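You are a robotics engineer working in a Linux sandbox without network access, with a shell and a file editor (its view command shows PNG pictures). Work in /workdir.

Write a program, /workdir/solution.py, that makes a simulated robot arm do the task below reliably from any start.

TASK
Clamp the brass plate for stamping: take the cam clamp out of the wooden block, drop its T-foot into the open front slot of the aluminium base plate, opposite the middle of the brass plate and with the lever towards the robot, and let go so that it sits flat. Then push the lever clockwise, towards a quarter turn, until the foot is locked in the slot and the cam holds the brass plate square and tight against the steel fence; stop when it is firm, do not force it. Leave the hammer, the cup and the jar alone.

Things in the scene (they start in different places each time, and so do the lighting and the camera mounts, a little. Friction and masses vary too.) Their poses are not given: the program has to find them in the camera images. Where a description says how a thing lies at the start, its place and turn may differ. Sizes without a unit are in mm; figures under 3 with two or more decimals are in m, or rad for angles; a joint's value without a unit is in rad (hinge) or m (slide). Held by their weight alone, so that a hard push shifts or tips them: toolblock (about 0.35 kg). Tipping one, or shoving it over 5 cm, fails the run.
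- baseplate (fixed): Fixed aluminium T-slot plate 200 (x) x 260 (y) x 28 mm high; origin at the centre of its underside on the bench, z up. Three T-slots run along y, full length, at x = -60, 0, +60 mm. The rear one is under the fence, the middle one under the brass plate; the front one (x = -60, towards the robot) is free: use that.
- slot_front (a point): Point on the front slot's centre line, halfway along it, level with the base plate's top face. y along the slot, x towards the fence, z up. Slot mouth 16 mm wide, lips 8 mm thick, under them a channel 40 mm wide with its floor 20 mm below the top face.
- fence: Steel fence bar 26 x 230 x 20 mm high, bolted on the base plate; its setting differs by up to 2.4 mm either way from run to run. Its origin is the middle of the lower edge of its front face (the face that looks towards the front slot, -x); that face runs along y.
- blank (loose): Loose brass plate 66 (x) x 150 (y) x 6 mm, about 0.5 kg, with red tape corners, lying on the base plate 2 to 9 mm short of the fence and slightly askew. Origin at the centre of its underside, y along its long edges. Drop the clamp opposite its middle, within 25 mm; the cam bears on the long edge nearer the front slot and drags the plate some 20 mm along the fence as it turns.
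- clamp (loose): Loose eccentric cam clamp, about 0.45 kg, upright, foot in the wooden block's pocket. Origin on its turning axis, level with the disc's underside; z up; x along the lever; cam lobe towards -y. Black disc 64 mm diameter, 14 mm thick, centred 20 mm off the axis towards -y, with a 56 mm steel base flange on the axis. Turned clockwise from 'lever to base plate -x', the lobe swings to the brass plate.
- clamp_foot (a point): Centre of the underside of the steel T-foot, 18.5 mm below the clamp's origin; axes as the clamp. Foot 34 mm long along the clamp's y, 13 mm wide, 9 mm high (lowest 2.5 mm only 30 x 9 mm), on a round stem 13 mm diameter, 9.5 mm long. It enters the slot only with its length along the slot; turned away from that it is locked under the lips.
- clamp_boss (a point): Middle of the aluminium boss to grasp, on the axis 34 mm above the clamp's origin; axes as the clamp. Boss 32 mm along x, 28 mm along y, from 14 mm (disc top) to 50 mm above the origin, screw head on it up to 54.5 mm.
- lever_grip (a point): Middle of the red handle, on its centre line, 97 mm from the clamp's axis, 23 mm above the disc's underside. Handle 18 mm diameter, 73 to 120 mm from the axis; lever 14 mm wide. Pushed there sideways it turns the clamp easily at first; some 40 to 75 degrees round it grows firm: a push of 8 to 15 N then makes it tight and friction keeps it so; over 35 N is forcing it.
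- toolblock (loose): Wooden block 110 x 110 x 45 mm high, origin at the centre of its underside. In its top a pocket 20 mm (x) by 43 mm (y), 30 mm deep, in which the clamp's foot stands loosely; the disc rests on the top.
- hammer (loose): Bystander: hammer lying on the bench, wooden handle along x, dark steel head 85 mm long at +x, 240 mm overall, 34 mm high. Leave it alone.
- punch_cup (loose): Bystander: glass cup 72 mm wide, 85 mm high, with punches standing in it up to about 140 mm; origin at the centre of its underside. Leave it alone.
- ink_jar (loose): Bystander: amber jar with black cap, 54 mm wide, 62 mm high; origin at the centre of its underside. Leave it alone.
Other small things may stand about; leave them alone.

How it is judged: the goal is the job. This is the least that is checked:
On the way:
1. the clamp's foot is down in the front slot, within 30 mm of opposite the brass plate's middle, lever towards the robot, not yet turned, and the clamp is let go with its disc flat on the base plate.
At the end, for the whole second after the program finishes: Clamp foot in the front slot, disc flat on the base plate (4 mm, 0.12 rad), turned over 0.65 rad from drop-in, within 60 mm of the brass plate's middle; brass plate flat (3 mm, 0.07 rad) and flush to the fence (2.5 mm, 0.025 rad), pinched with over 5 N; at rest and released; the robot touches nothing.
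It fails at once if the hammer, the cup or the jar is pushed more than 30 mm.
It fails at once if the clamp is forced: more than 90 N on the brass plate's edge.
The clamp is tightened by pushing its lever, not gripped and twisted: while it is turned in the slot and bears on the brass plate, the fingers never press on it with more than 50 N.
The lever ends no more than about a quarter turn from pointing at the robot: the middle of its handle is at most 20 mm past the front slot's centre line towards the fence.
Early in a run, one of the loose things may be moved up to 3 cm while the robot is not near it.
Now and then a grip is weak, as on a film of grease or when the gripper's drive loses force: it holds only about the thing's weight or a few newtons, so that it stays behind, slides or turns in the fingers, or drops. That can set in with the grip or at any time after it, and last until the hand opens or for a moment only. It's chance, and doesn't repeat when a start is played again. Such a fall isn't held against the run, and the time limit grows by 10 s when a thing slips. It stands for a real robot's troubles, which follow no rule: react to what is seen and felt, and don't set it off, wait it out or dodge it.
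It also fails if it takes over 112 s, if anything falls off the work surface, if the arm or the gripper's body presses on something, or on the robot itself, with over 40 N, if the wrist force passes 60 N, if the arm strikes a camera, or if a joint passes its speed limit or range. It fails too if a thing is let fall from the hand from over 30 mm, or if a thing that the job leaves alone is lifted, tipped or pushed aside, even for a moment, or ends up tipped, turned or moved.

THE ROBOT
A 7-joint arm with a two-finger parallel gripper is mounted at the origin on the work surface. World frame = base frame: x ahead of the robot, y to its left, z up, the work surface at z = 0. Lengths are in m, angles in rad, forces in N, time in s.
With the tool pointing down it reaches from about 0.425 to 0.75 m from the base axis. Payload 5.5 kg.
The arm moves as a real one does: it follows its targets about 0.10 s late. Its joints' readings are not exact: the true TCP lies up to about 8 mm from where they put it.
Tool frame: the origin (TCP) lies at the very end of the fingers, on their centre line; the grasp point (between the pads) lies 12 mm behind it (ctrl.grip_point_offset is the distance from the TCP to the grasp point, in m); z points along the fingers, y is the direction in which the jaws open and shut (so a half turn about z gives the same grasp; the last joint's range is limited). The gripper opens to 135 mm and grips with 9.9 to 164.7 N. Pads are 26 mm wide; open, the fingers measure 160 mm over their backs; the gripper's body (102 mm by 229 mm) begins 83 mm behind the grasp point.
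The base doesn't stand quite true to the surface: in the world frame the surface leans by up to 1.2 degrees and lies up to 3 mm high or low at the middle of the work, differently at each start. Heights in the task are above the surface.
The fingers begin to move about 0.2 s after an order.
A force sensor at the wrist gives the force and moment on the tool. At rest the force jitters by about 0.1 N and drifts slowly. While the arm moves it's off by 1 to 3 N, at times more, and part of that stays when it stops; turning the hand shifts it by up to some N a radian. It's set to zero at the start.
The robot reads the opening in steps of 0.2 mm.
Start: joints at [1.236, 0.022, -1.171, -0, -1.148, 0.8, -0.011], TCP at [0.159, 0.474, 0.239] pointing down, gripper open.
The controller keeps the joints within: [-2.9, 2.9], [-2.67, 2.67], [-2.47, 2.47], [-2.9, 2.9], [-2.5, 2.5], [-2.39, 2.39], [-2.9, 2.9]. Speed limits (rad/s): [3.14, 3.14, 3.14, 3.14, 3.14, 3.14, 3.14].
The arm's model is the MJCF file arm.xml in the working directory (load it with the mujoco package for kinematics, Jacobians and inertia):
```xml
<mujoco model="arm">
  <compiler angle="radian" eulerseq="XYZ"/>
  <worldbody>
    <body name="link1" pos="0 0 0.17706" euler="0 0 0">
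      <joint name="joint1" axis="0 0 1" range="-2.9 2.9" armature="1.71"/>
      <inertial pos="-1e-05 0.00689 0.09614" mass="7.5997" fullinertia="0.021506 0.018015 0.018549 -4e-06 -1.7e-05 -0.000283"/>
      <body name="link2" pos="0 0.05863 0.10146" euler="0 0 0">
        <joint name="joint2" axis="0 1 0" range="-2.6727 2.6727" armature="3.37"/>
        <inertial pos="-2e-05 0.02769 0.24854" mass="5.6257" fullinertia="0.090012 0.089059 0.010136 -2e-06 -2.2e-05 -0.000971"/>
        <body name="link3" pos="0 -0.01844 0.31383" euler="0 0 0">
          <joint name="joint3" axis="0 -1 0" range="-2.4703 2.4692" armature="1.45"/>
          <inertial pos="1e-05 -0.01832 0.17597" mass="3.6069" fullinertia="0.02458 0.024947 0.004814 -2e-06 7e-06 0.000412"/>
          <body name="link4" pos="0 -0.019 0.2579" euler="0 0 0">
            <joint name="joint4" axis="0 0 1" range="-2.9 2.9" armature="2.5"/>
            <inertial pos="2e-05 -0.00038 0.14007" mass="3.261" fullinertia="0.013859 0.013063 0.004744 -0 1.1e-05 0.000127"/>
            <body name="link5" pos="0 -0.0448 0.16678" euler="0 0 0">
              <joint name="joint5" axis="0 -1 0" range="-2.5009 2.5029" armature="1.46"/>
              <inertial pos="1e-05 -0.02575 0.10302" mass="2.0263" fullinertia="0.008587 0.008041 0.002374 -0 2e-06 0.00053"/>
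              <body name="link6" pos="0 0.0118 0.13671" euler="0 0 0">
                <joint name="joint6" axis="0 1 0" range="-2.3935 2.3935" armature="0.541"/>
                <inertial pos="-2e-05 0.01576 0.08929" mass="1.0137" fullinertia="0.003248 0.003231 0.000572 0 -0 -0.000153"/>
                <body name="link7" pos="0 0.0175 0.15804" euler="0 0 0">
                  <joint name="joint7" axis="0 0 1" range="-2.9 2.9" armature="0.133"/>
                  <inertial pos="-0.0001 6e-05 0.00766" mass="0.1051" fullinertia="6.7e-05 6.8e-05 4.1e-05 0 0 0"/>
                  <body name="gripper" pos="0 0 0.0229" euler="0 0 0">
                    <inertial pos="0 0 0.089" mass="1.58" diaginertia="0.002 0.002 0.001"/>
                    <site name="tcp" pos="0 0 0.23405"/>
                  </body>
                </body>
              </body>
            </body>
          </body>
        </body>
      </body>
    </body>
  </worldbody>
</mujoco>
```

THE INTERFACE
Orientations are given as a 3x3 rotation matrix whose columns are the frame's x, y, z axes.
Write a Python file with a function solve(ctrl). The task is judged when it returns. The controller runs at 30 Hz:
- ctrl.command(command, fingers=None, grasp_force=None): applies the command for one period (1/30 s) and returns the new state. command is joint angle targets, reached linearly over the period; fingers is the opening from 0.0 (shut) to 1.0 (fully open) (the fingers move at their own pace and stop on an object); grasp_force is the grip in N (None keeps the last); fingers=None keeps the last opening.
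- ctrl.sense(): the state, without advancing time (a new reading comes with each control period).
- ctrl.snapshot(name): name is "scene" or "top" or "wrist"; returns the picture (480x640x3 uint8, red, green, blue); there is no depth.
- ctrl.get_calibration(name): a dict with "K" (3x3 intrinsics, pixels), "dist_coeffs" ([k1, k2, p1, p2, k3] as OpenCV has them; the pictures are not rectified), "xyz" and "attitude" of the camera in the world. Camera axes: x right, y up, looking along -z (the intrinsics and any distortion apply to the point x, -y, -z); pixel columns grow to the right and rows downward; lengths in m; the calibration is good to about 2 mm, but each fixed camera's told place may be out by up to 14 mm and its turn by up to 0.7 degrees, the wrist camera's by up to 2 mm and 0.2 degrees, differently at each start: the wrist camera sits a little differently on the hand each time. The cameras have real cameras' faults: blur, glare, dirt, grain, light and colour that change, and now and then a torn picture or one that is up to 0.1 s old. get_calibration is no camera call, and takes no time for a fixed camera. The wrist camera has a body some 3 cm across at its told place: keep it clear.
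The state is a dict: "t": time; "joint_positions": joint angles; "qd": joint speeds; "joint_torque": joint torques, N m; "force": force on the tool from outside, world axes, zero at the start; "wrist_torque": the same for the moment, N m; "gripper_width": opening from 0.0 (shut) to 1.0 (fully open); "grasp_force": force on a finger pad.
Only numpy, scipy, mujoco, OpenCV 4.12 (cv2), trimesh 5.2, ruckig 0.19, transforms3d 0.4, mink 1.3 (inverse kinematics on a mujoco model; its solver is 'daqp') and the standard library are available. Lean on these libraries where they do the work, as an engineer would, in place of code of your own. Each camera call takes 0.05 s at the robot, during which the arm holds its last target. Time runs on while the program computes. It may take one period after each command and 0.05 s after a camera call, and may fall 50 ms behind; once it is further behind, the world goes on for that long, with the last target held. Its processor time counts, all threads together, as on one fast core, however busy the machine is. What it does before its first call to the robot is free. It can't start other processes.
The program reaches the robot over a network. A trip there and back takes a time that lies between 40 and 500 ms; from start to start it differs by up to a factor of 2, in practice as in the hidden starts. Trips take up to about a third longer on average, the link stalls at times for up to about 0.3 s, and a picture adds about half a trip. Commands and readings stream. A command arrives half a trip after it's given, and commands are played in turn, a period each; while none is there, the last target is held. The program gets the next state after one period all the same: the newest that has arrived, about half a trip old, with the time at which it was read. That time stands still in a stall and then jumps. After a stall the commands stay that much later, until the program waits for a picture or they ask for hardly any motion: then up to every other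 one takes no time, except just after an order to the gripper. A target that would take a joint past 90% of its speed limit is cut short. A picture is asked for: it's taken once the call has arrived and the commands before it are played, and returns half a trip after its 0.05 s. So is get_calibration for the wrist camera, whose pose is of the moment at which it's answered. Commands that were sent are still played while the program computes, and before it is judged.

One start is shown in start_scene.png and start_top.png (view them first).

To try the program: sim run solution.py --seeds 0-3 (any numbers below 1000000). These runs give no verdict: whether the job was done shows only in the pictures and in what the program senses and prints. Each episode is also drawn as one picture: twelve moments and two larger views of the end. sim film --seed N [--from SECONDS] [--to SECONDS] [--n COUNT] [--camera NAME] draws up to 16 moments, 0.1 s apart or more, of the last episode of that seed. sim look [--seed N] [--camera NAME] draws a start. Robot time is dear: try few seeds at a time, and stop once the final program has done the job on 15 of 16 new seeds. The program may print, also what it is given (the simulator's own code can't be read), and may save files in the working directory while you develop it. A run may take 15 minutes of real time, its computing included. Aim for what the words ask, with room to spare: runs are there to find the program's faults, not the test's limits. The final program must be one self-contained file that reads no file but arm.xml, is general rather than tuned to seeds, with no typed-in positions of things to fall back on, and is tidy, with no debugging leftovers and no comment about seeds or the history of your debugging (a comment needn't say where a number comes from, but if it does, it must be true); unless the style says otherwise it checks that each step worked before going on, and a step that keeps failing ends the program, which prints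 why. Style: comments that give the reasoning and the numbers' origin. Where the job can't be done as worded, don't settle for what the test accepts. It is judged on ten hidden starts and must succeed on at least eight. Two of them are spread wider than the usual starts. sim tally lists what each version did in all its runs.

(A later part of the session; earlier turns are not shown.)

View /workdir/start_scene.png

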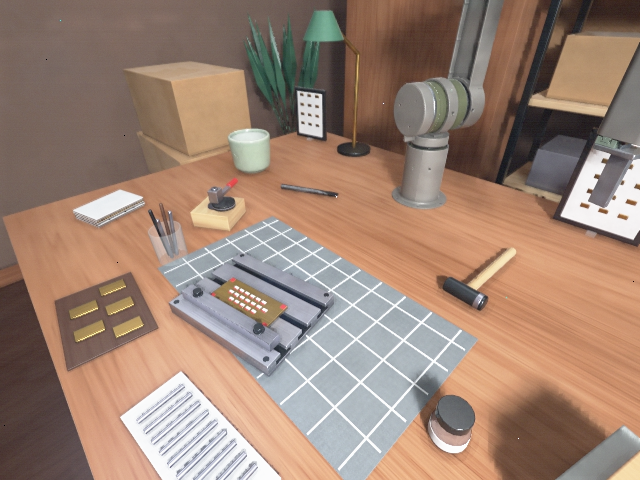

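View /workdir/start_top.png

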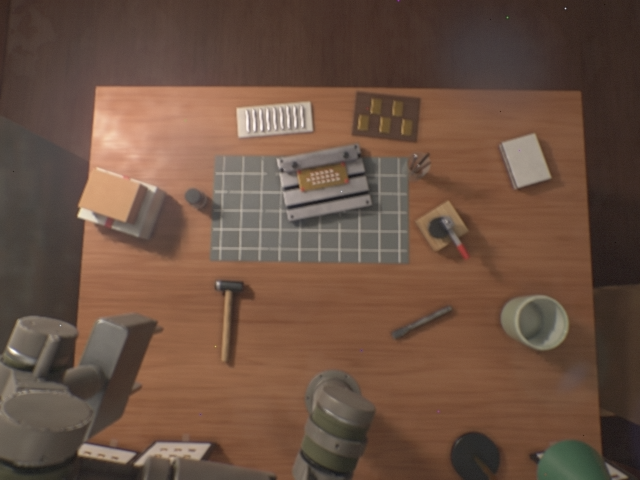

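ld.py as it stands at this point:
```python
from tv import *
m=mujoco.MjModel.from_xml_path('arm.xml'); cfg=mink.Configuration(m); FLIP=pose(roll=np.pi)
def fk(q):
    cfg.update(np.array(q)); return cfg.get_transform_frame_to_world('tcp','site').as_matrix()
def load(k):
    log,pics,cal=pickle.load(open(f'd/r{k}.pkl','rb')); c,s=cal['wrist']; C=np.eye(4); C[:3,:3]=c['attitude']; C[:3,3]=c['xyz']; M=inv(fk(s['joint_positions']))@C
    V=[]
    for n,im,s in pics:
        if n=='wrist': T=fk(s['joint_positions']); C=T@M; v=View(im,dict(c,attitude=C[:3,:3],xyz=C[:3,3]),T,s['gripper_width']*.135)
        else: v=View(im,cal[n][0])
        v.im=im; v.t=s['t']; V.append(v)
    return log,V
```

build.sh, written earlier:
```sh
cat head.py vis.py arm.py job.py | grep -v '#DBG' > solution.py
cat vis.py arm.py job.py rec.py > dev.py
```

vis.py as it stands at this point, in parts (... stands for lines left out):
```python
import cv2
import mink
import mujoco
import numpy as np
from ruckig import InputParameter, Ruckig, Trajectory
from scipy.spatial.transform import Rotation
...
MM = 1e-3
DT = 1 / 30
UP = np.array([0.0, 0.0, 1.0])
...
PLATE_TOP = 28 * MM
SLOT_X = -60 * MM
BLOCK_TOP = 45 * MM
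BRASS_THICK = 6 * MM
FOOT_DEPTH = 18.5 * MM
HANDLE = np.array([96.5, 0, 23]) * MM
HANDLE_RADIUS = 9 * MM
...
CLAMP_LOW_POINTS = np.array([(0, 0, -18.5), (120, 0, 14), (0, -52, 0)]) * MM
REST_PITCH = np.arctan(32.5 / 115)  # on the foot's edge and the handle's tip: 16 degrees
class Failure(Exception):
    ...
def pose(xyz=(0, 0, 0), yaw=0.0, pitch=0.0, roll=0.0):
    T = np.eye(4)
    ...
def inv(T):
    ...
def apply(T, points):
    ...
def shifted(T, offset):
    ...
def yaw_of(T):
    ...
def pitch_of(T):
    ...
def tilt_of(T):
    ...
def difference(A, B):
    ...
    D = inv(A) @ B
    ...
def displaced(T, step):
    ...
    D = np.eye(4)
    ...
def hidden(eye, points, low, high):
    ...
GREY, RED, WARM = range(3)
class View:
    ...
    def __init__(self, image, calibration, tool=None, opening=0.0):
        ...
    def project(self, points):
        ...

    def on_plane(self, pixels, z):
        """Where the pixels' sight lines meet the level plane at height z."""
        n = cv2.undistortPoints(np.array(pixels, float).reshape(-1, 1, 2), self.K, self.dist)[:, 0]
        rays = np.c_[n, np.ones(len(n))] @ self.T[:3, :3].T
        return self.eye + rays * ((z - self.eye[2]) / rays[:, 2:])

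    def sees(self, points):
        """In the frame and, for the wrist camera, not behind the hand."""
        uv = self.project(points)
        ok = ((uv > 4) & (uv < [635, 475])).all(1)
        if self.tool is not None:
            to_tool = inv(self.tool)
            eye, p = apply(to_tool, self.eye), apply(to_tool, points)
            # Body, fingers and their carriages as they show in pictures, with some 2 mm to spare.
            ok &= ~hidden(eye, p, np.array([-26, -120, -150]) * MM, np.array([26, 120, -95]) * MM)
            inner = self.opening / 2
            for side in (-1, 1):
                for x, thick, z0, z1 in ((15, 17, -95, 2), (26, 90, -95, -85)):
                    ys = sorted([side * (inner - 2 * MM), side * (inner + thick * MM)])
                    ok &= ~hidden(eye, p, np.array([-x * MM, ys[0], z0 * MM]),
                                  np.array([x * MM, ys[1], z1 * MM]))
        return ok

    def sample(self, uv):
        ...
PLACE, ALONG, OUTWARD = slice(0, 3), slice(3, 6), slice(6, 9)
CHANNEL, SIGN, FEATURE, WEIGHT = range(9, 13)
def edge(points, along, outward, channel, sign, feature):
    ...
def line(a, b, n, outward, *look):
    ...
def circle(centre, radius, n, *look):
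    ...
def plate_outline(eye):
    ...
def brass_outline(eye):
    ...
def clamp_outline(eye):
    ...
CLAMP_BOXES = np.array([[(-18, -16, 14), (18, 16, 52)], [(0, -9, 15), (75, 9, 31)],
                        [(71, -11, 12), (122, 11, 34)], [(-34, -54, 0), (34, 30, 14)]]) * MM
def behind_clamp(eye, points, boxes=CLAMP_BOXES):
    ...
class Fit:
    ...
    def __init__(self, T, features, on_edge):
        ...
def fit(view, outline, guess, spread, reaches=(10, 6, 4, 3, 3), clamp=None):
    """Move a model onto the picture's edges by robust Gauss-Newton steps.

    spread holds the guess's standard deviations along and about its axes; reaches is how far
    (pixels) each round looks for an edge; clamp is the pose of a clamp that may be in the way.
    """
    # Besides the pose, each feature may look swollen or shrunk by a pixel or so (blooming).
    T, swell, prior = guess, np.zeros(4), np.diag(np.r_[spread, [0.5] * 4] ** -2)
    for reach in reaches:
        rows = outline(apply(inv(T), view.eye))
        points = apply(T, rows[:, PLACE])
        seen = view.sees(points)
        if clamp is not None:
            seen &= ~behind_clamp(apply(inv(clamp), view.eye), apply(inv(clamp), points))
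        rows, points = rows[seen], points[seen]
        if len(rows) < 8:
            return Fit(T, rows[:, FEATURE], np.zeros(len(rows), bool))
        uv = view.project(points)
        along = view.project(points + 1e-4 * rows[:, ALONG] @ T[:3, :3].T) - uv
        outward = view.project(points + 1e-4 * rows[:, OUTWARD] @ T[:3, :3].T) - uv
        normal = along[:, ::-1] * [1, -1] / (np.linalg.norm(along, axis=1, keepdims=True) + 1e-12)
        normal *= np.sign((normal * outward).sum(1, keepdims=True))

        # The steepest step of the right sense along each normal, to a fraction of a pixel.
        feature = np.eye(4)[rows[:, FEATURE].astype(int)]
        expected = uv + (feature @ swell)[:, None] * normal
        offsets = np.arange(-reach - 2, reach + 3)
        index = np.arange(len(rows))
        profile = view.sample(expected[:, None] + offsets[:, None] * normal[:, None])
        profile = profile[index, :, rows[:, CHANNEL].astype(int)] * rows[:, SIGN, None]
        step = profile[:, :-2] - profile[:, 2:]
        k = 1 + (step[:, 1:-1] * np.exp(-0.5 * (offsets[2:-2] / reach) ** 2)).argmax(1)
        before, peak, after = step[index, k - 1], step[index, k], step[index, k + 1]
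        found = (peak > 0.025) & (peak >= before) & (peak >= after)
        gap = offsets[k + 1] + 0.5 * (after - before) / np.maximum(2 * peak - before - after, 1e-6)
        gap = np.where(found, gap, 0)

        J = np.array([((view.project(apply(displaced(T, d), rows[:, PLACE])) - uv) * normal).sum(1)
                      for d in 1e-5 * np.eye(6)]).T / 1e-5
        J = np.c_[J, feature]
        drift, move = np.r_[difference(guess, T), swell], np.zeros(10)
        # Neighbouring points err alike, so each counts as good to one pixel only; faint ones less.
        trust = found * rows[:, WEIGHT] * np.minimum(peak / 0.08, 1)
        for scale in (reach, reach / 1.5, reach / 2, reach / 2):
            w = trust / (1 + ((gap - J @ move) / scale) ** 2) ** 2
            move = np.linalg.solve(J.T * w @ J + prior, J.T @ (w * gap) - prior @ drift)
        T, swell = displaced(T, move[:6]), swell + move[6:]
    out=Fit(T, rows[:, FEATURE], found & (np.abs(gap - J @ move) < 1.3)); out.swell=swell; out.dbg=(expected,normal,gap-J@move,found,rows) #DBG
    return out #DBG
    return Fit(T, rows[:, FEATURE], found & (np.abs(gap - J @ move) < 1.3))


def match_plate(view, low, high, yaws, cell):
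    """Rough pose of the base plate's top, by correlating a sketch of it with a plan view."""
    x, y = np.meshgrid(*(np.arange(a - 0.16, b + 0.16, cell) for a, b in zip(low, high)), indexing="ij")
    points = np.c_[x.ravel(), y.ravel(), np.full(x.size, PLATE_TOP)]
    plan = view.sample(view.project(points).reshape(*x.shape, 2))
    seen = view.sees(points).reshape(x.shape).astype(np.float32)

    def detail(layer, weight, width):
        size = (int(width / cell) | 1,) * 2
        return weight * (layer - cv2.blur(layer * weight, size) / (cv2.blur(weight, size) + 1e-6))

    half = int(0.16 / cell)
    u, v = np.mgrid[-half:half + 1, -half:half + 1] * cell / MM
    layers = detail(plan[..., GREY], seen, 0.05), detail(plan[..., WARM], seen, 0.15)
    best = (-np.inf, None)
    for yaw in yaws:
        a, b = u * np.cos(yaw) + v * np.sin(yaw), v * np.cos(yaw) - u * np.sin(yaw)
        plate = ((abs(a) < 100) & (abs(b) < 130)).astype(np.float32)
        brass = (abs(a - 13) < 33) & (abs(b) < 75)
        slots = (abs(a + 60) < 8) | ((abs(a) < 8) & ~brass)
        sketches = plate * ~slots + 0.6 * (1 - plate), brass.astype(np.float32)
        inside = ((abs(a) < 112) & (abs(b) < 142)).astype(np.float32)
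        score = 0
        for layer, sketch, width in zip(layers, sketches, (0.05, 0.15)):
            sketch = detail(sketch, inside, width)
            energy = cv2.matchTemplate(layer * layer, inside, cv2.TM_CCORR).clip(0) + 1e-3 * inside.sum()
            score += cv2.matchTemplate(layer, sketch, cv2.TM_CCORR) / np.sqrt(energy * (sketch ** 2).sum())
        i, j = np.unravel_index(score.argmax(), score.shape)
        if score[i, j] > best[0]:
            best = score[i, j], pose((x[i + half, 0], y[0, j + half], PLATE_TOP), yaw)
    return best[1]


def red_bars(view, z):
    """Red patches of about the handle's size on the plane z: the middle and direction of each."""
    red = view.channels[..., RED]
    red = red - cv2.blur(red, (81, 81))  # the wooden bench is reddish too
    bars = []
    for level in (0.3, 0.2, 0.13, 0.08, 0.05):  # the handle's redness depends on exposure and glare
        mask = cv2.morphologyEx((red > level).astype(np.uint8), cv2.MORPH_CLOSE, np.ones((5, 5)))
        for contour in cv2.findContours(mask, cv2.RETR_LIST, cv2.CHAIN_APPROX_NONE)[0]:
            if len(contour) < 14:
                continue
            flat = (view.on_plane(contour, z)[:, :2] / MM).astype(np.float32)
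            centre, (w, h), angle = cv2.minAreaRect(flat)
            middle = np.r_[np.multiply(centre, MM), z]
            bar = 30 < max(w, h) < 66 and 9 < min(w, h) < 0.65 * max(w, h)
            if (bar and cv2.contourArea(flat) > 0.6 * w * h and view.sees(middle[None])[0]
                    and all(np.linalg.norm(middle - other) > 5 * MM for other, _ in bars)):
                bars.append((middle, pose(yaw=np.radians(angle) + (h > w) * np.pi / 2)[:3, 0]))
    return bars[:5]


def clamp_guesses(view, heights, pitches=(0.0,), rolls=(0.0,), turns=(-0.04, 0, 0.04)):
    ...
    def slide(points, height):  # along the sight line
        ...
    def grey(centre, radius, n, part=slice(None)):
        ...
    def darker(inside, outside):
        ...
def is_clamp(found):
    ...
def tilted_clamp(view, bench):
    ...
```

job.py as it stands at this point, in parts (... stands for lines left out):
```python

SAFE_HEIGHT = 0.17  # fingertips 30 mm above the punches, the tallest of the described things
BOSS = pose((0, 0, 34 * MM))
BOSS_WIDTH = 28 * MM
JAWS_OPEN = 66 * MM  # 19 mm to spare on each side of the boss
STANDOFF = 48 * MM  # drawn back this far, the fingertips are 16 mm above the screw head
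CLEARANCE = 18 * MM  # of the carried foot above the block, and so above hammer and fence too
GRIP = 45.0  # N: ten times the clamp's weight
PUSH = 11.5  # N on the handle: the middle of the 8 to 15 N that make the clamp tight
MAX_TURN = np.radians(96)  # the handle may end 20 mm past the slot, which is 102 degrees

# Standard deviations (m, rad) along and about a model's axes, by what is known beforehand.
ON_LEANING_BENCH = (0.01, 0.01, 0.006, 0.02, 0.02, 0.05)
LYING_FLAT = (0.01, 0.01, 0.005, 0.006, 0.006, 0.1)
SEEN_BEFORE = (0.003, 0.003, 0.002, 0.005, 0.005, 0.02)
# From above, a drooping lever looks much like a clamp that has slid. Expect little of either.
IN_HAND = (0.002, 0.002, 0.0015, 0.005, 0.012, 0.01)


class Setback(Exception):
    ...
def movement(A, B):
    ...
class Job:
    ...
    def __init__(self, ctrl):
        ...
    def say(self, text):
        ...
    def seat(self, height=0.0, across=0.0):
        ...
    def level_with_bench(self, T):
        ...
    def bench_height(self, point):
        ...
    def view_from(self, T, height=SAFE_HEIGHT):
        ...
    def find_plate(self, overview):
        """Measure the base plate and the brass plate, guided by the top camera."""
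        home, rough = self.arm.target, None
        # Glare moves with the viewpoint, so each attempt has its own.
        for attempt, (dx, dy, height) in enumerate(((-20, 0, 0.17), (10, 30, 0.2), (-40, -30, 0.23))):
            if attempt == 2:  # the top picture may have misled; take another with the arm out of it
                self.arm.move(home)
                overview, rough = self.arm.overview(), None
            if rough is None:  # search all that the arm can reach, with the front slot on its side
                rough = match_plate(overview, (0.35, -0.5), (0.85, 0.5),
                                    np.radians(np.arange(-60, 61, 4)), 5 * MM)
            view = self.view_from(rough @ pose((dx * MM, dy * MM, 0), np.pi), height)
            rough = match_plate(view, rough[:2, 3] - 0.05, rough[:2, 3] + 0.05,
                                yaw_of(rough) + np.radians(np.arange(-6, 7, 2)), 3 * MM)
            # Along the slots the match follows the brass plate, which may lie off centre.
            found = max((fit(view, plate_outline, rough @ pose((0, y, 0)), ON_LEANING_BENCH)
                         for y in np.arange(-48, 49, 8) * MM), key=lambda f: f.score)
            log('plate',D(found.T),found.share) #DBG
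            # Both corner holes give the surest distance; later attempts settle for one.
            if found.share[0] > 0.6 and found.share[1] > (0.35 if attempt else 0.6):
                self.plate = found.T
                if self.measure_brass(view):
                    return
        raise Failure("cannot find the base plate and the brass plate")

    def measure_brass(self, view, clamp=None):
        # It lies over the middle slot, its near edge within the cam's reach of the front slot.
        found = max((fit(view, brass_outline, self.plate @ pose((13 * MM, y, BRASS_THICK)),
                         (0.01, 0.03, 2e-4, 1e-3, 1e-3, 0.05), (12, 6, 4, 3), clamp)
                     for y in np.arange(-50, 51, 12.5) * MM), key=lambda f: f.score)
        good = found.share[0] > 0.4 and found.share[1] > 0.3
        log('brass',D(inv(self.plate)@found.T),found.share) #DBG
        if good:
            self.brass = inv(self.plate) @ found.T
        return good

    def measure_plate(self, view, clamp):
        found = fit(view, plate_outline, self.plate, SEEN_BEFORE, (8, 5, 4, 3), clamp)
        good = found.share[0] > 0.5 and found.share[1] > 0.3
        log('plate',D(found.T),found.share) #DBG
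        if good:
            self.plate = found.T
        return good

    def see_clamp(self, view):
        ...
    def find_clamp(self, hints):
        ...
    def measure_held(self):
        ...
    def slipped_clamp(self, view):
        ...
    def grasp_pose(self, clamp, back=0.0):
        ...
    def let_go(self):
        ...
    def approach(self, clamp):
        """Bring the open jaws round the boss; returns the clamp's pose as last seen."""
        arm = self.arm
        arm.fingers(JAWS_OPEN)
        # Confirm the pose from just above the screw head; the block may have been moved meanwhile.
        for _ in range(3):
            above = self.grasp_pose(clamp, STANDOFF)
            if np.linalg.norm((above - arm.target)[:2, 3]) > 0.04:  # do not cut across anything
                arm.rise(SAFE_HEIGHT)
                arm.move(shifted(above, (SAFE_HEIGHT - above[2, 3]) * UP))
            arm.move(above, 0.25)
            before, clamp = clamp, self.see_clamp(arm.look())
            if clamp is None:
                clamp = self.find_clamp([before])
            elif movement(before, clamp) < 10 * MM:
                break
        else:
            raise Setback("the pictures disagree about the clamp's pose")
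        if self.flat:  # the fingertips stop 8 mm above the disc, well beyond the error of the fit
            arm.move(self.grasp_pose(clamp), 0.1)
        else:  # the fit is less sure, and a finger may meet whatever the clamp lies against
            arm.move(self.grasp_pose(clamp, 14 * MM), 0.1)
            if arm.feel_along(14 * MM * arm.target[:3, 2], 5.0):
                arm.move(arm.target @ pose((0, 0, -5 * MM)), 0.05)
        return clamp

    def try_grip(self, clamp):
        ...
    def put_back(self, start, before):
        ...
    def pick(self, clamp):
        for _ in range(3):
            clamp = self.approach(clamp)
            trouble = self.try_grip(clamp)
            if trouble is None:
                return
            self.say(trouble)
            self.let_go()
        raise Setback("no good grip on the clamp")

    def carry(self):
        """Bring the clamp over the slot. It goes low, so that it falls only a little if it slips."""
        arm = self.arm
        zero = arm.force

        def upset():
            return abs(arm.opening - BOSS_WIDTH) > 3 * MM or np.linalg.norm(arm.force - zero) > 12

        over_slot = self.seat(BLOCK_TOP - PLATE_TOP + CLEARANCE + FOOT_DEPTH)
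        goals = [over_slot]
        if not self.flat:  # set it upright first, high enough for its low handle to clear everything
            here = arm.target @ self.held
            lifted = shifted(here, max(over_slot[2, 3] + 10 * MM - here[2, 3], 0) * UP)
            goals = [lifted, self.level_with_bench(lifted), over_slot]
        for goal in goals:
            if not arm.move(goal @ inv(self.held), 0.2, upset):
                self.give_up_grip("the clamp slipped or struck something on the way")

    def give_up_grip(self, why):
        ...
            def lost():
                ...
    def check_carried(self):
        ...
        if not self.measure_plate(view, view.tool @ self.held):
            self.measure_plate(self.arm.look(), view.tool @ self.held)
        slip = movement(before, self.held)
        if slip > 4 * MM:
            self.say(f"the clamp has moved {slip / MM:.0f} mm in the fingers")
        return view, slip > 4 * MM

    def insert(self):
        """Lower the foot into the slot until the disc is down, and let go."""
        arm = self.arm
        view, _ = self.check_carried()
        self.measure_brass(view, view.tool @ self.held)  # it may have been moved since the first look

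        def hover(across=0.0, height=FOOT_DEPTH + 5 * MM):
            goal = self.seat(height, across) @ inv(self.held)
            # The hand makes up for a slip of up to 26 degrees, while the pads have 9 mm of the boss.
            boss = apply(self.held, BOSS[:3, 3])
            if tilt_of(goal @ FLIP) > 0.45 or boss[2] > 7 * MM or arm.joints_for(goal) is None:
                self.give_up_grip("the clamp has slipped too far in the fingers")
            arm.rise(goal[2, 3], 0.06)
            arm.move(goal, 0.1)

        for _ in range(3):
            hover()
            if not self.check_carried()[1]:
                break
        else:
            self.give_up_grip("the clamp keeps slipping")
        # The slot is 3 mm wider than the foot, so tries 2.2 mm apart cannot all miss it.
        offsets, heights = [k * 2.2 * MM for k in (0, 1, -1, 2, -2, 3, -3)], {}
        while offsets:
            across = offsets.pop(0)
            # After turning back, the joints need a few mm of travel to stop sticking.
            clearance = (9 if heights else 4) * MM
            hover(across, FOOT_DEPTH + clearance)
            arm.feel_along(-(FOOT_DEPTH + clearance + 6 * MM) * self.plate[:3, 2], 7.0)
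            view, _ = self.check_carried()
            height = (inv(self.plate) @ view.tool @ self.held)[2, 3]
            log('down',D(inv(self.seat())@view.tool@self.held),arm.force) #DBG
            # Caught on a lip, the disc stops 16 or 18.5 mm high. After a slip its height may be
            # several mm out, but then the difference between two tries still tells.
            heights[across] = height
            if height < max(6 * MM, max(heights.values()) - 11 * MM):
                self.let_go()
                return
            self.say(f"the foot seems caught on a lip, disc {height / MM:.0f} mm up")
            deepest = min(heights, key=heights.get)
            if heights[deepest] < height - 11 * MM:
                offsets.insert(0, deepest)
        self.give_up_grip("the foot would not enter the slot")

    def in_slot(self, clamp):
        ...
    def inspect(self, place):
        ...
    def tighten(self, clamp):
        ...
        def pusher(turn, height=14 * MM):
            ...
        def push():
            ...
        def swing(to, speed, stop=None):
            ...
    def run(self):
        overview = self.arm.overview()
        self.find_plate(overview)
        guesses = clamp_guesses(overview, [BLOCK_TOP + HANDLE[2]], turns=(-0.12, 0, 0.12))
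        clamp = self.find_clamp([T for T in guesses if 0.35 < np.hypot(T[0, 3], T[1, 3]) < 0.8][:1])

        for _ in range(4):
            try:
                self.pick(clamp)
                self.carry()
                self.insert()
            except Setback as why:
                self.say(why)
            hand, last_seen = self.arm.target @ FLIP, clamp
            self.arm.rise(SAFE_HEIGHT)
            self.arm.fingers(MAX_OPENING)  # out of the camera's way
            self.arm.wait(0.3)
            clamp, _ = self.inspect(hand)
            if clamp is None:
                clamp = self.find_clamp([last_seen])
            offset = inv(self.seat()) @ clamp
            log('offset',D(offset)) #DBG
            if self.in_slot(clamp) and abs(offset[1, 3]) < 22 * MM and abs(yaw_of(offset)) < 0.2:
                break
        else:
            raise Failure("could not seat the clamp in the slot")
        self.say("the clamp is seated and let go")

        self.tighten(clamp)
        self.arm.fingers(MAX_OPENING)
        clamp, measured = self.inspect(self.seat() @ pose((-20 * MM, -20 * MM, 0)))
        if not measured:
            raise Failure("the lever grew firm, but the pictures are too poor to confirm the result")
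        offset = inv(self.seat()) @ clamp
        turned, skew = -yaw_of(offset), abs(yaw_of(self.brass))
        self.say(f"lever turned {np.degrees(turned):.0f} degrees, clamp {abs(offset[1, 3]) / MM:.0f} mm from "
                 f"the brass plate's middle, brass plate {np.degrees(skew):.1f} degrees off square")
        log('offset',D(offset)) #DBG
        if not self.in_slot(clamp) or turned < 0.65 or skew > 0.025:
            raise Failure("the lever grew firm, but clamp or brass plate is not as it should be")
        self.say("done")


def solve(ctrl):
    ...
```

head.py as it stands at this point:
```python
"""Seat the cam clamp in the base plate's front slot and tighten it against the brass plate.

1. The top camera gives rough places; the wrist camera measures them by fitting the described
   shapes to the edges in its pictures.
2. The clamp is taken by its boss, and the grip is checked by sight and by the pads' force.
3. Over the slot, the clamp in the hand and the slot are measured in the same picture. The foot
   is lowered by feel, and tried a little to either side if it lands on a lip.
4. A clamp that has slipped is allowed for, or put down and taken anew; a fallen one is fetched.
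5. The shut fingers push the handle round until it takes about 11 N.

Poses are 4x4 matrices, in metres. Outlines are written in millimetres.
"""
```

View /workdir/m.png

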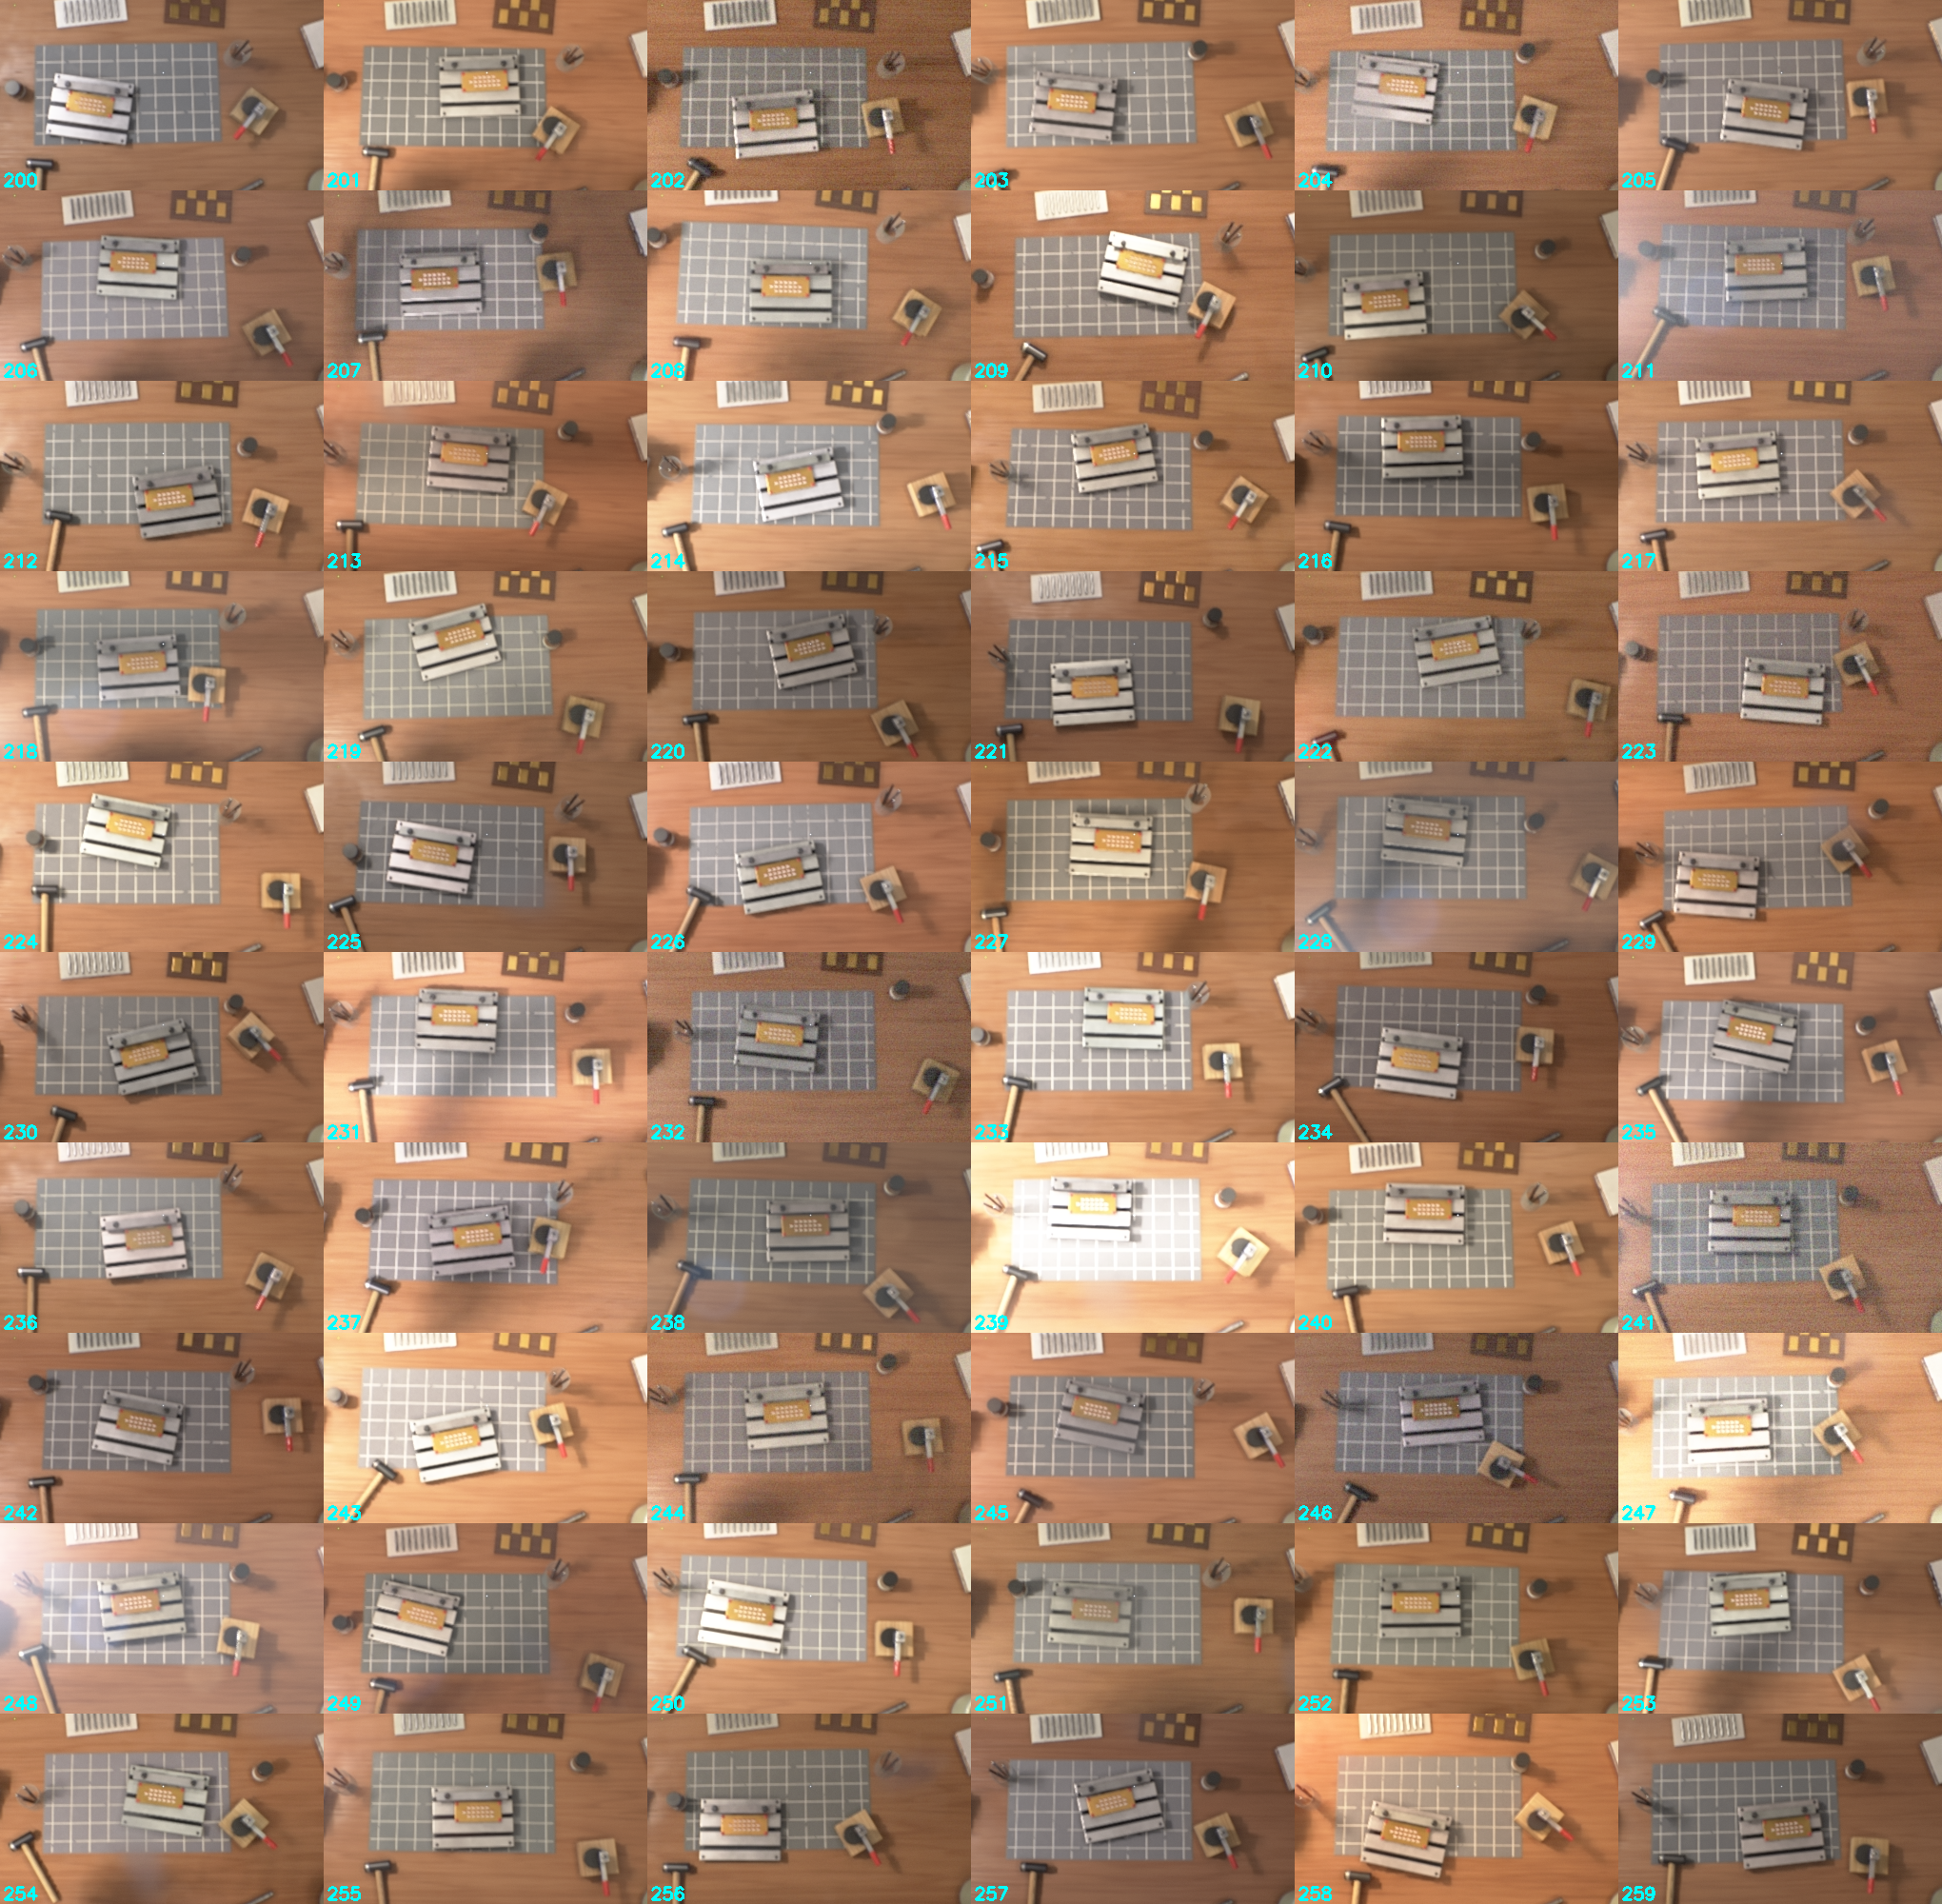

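```bash
cd /workdir; python - <<'E'
s=open('vis.py').read()
s=s.replace('''def red_bars(''','''def match_brass(view, plate, clamp, known):
    """Rough pose of the brass plate's top, in the base plate's frame, by where the yellow is.

    Returns known, the earlier pose, if that explains the picture about as well, and None if
    too little brass is in view.
    """
    cell = 2 * MM
    x, y = np.mgrid[-70:52:2, -128:129:2] * MM  # the base plate from the front slot to the fence
    local = np.c_[x.ravel(), y.ravel(), np.full(x.size, BRASS_THICK)]
    points = apply(plate, local)
    seen = view.sees(points, clamp)
    if seen.sum() < 500:
        return None
    colour = view.sample(view.project(points).reshape(*x.shape, 2)).reshape(-1, 3)
    # Most of what is seen is aluminium; in the dark slots colour means nothing.
    yellow = (colour[:, WARM] > np.percentile(colour[seen, WARM], 30) + 0.16) & (colour[:, GREY] > 0.2)
    votes = (seen * (2.0 * yellow - 1)).reshape(x.shape)

    def covers(T, points):
        return (np.abs(apply(inv(T), points)[..., :2]) < [33 * MM, 75 * MM]).all(-1)

    window = np.stack([*np.mgrid[-28:29, -42:43] * cell, np.zeros((57, 85))], axis=-1)
    most, best = 0, None
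    for yaw in sorted(np.linspace(-0.3, 0.3, 13), key=abs):
        support = cv2.filter2D(votes, -1, covers(pose(yaw=yaw), window) * 1.0, borderType=cv2.BORDER_CONSTANT)
        if support.max() > 1.03 * most:  # a larger skew has to earn its place
            most, best = support.max(), pose(local[support.argmax()], yaw)
    if most * cell ** 2 < 200 * MM ** 2:
        return None
    if known is not None and votes.ravel()[covers(known, local)].sum() > 0.9 * most - 50:
        return known
    return best


def red_bars(''')
s=s.replace('''    def sees(self, points):
        """In the frame and, for the wrist camera, not behind the hand."""''','''    def sees(self, points, clamp=None):
        """In the frame, not behind the hand and, if its pose is given, not behind the clamp."""''')
s=s.replace("""        if self.tool is not None:
            to_tool""","""        if clamp is not None:
            ok &= ~behind_clamp(apply(inv(clamp), self.eye), apply(inv(clamp), points))
        if self.tool is not None:
            to_tool""")
s=s.replace("""        seen = view.sees(points)
        if clamp is not None:
            seen &= ~behind_clamp(apply(inv(clamp), view.eye), apply(inv(clamp), points))
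""","        seen = view.sees(points, clamp)\n")
open('vis.py','w').write(s)

s=open('job.py').read()
a=s.index("    def measure_brass"); b=s.index("    def measure_plate")
s=s[:a]+'''    def measure_brass(self, view, clamp=None, in_hand=False):
        rough = match_brass(view, self.plate, clamp, self.brass)
        if rough is None:
            return False
        if in_hand and rough is self.brass:
            return True  # past the carried clamp only its corners show, so the earlier fit is better
        found = fit(view, brass_outline, self.plate @ rough, ON_BASE_PLATE, (12, 6, 4, 3), clamp)
        good = found.share[0] > 0.4 and found.share[1] > 0.3
        log('brass',D(rough),D(inv(self.plate)@found.T),found.share) #DBG
        if good or in_hand:
            self.brass = inv(self.plate) @ found.T
        return good

    def brass_room(self):
        """Distance from the seated clamp's axis, or its disc's middle, to the brass plate's edge."""
        centres = apply(inv(self.plate @ self.brass) @ self.seat(), [(0, 0, 0), (0, -20 * MM, 0)])
        return -centres[:, 0].max() - 33 * MM

'''+s[b:]
s=s.replace("LYING_FLAT = (","ON_BASE_PLATE = (0.005, 0.01, 2e-4, 1e-3, 1e-3, 0.04)\nLYING_FLAT = (")
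s=s.replace("np.arange(-48, 49, 8)","np.arange(-56, 57, 8)")
a=s.index("    def insert(self"); b=s.index("        for _ in range(3):\n            hover()")
s=s[:a]+'''    def hover(self, height, across=0.0):
        """Hold the clamp upright over its seat, the disc at the given height."""
        goal = self.seat(height, across) @ inv(self.held)
        # The hand makes up for a slip of up to 26 degrees, while the pads have 9 mm of the boss.
        boss = apply(self.held, BOSS[:3, 3])
        if tilt_of(goal @ FLIP) > 0.45 or boss[2] > 7 * MM or self.arm.joints_for(goal) is None:
            self.give_up_grip("the clamp has slipped too far in the fingers")
        self.arm.rise(goal[2, 3], 0.08)
        self.arm.move(goal, 0.1)

    def make_room(self):
        """Look whether the brass plate has been moved; if it is in the disc's way, slide it back."""
        height = 3 * MM  # of the foot above the base plate: half the brass plate's thickness
        for attempt in range(4):
            view, _ = self.check_carried()
            self.measure_brass(view, view.tool @ self.held, in_hand=True)
            room = self.brass_room()
            if room > DISC_ROOM:
                return
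            if attempt == 3:
                self.give_up_grip("the brass plate stays in the disc's way")
            self.say(f"the brass plate is only {room / MM:.0f} mm from the slot's middle: sliding it back")
            # The foot's side is 6.5 mm from the axis. Start 7 mm short and leave 41 mm of room;
            # the cam closes the rest of the gap to the fence.
            start, end = room - 13.5 * MM, 34.5 * MM
            self.hover(FOOT_DEPTH + BRASS_THICK + 6 * MM, start)
            self.hover(FOOT_DEPTH + height, start)
            caught = self.arm.feel_along((end - start) * self.plate[:3, 0], 10.0)
            height += 1.5 * MM if caught else -1.5 * MM  # it met the lip, or may have passed over
            self.arm.move(shifted(self.arm.target, -4 * MM * self.plate[:3, 0]), 0.05)
            self.hover(CARRY_HEIGHT)

    def insert(self):
        """Lower the foot into the slot until the disc is down, and let go."""
        arm = self.arm
'''+s[b:]
s=s.replace("            hover()\n","            self.hover(FOOT_DEPTH + 5 * MM)\n").replace("            hover(across, FOOT_DEPTH + clearance)","            self.hover(FOOT_DEPTH + clearance, across)")
s=s.replace("self.seat(BLOCK_TOP - PLATE_TOP + CLEARANCE + FOOT_DEPTH)","self.seat(CARRY_HEIGHT)")
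s=s.replace("GRIP = 45.0","CARRY_HEIGHT = BLOCK_TOP + CLEARANCE + FOOT_DEPTH - PLATE_TOP  # of the disc above the base plate\nDISC_ROOM = 34.5 * MM  # the disc's radius, the stem's play in the slot and 1 mm to spare\nGRIP = 45.0")
s=s.replace("                self.carry()\n","                self.carry()\n                self.make_room()\n")
s=s.replace("""            if self.in_slot(clamp) and abs(offset[1, 3]) < 22 * MM and abs(yaw_of(offset)) < 0.2:
                break
""","""            # Within the task's 25 mm of the middle, not yet turned, and not resting on the brass.
            if (self.in_slot(clamp) and abs(offset[1, 3]) < 22 * MM and abs(yaw_of(offset)) < 0.2
                    and self.brass_room() > 30 * MM):
                break
            self.say("the clamp is not seated: fetching it again")
""")
s=s.replace("        guesses = clamp_guesses(overview,","        self.arm.fingers(JAWS_OPEN)  # a narrow hand keeps clear of whatever stands near the block\n        guesses = clamp_guesses(overview,")
open('job.py','w').write(s)
s=open('head.py').read()
s=s.replace("The foot\n   is lowered by feel, and tried a little to either side if it lands on a lip.","A brass\n   plate that is in the disc's way is slid back. The foot is lowered by feel, and tried a little\n   to either side if it lands on a lip.")
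open('head.py','w').write(s)
E
sh build.sh; cat > t7.py <<'E'
from ld import *
import os
for fn in sorted(glob.glob('d/r*.pkl')):
    k=fn[3:-4]; log,V=load(k); v=V[1]
    R=match_plate(V[0],(0.35, -0.5), (0.85, 0.5), np.radians(np.arange(-60, 61, 4)), 5 * MM); R=match_plate(v,R[:2,3]-.05,R[:2,3]+.05,yaw_of(R)+np.radians(np.arange(-6,7,2)),.003)
    P=max((fit(v,plate_outline,R@pose((0,y,0)),(.01,.01,.006,.02,.02,.05)) for y in np.arange(-56,57,8)*MM),key=lambda f:f.score).T
    t=time.time(); b=match_brass(v,P,None,None); t=time.time()-t; S=(0.005, 0.01, 2e-4, 1e-3, 1e-3, 0.04); f=fit(v,brass_outline,P@b,S,(12,6,4,3)); B=inv(P)@f.T
    d=lambda T: 'None' if T is None else f"({T[0,3]*1e3:.1f} {T[1,3]*1e3:.1f} {np.degrees(yaw_of(T)):.1f})"
    out=f"{k} {t:.2f} {d(b)} {d(B)} {f.share[:2]}"
    for w in V[2:]:
        L=inv(P)@w.tool
        if abs(w.opening-.028)<.002 and abs(L[0,3]+.06)<.006 and abs(L[1,3]-B[1,3])<.01 and .065<L[2,3]<.09:
            C=w.tool@FLIP@pose((0,0,-.0225)); P2=fit(w,plate_outline,P,(.003,.003,.002,.005,.005,.02),(8,5,4,3),C).T
            out+=' | keep '+str([match_brass(w,P2,C,K) is K for K in [B]+[shifted(B,np.array(o)*MM) for o in ((0,10,0),(0,20,0),(0,-20,0),(5,0,0),(-8,0,0),(10,0,0))]]).replace('True','T').replace('False','-').replace(', ','')
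            r=match_brass(w,P2,C,None); out+=d(r)
            if r is not None: g=fit(w,brass_outline,P2@r,S,(12,6,4,3),C); out+=d(inv(P2)@g.T)+str(g.share[:2])
            break
    print(out)
E
python t7.py
```

```text
18413 0.08 (14.0 8.0 0.0) (10.7 9.4 0.7) [0.8   0.771] | keep [T---TT-](14.0 8.0 -5.7)(15.1 8.1 -5.5)[0.571 0.556]
26400 0.08 (14.0 -22.0 0.0) (13.3 -22.3 1.6) [1.    0.729] | keep [T---TT-](0.0 -20.0 11.5)(-1.3 -21.0 13.3)[0.429 0.5  ]
29323 0.08 (14.0 14.0 0.0) (13.3 13.7 -0.6) [0.925 0.688] | keep [T---TT-](10.0 14.0 0.0)(11.3 14.1 -0.8)[0.857 0.308]
31833 0.08 (16.0 4.0 0.0) (13.5 4.2 0.3) [0.875 0.729] | keep [T---TT-](10.0 4.0 0.0)(11.0 5.3 0.4)[0.571 0.462]
32615 0.08 (12.0 10.0 0.0) (11.9 9.3 -0.1) [0.975 0.688] | keep [T---TT-](10.0 10.0 0.0)(10.5 9.7 -0.3)[1.    0.615]
33026 0.08 (12.0 -6.0 0.0) (11.1 -5.7 -1.5) [0.875 0.896] | keep [T---TT-](6.0 -6.0 0.0)(10.0 -6.0 -1.8)[0.714 0.5  ]
37381 0.08 (14.0 8.0 0.0) (13.3 8.1 0.5) [0.9   0.771] | keep [T---TTT](14.0 8.0 0.0)(11.6 8.3 0.1)[0.333 0.75 ]
44111 0.08 (14.0 14.0 0.0) (12.4 14.6 1.3) [0.975 0.729] | keep [T---TT-](2.0 16.0 8.6)(1.6 15.8 9.3)[0.429 0.389]
44646 0.08 (12.0 -20.0 0.0) (12.2 -20.6 0.6) [1.    0.688] | keep [T---TT-](10.0 -20.0 0.0)(10.8 -20.5 0.6)[0.857 0.462]
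45207 0.08 (14.0 12.0 0.0) (12.7 12.3 -0.1) [0.875 0.729] | keep [T---TT-](18.0 8.0 -8.6)(19.1 8.1 -9.3)[0.4   0.875]
46332 0.11 (14.0 16.0 0.0) (13.7 17.3 -1.7) [0.9  0.75] | keep [T---TT-](12.0 16.0 -2.9)(11.9 17.2 -1.9)[0.857 0.4  ]
50862 0.12 (14.0 -2.0 0.0) (12.9 -1.4 0.8) [0.975 0.542] | keep [T---TT-](12.0 -2.0 0.0)(11.3 -2.0 0.8)[1.    0.545]
59440 0.09 (14.0 6.0 0.0) (13.2 7.4 -0.2) [0.775 0.833] | keep [T---TT-](10.0 6.0 0.0)(11.9 7.2 -1.1)[0.857 0.667]
74136 0.09 (12.0 8.0 0.0) (12.2 8.2 1.4) [0.925 0.646] | keep [T---TT-](10.0 8.0 0.0)(10.8 6.6 0.2)[0.714 0.417]
75879 0.08 (14.0 4.0 0.0) (13.1 4.7 1.6) [0.925 0.688]
76870 0.09 (14.0 -16.0 0.0) (13.1 -15.7 -0.7) [0.925 0.667] | keep [T---TT-](10.0 -16.0 0.0)(11.7 -15.7 -1.2)[1.    0.545]
80216 0.09 (14.0 -4.0 0.0) (12.7 -3.5 -1.2) [0.975 0.625] | keep [T---TT-](8.0 -4.0 0.0)(9.0 -1.7 0.7)[0.857 0.429]
82084 0.09 (46.0 12.0 -17.2) (46.8 12.9 -17.8) [0.2   0.139] | keep [-------](6.0 18.0 0.0)(9.4 16.9 -1.6)[0.857 0.429]
82615 0.09 (14.0 16.0 0.0) (11.1 16.4 0.5) [0.9   0.708] | keep [T---TT-](8.0 16.0 0.0)(10.3 16.4 0.0)[1.    0.462]
87641 0.09 (14.0 -4.0 0.0) (12.5 -4.1 0.7) [0.975 0.792] | keep [T---TT-](10.0 -4.0 0.0)(10.9 -3.8 0.5)[1.  0.7]
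97773 0.09 (14.0 -24.0 0.0) (13.6 -25.2 0.8) [0.95 0.75] | keep [T---TT-](12.0 -26.0 0.0)(12.3 -24.8 0.3)[0.857 0.4  ]
```

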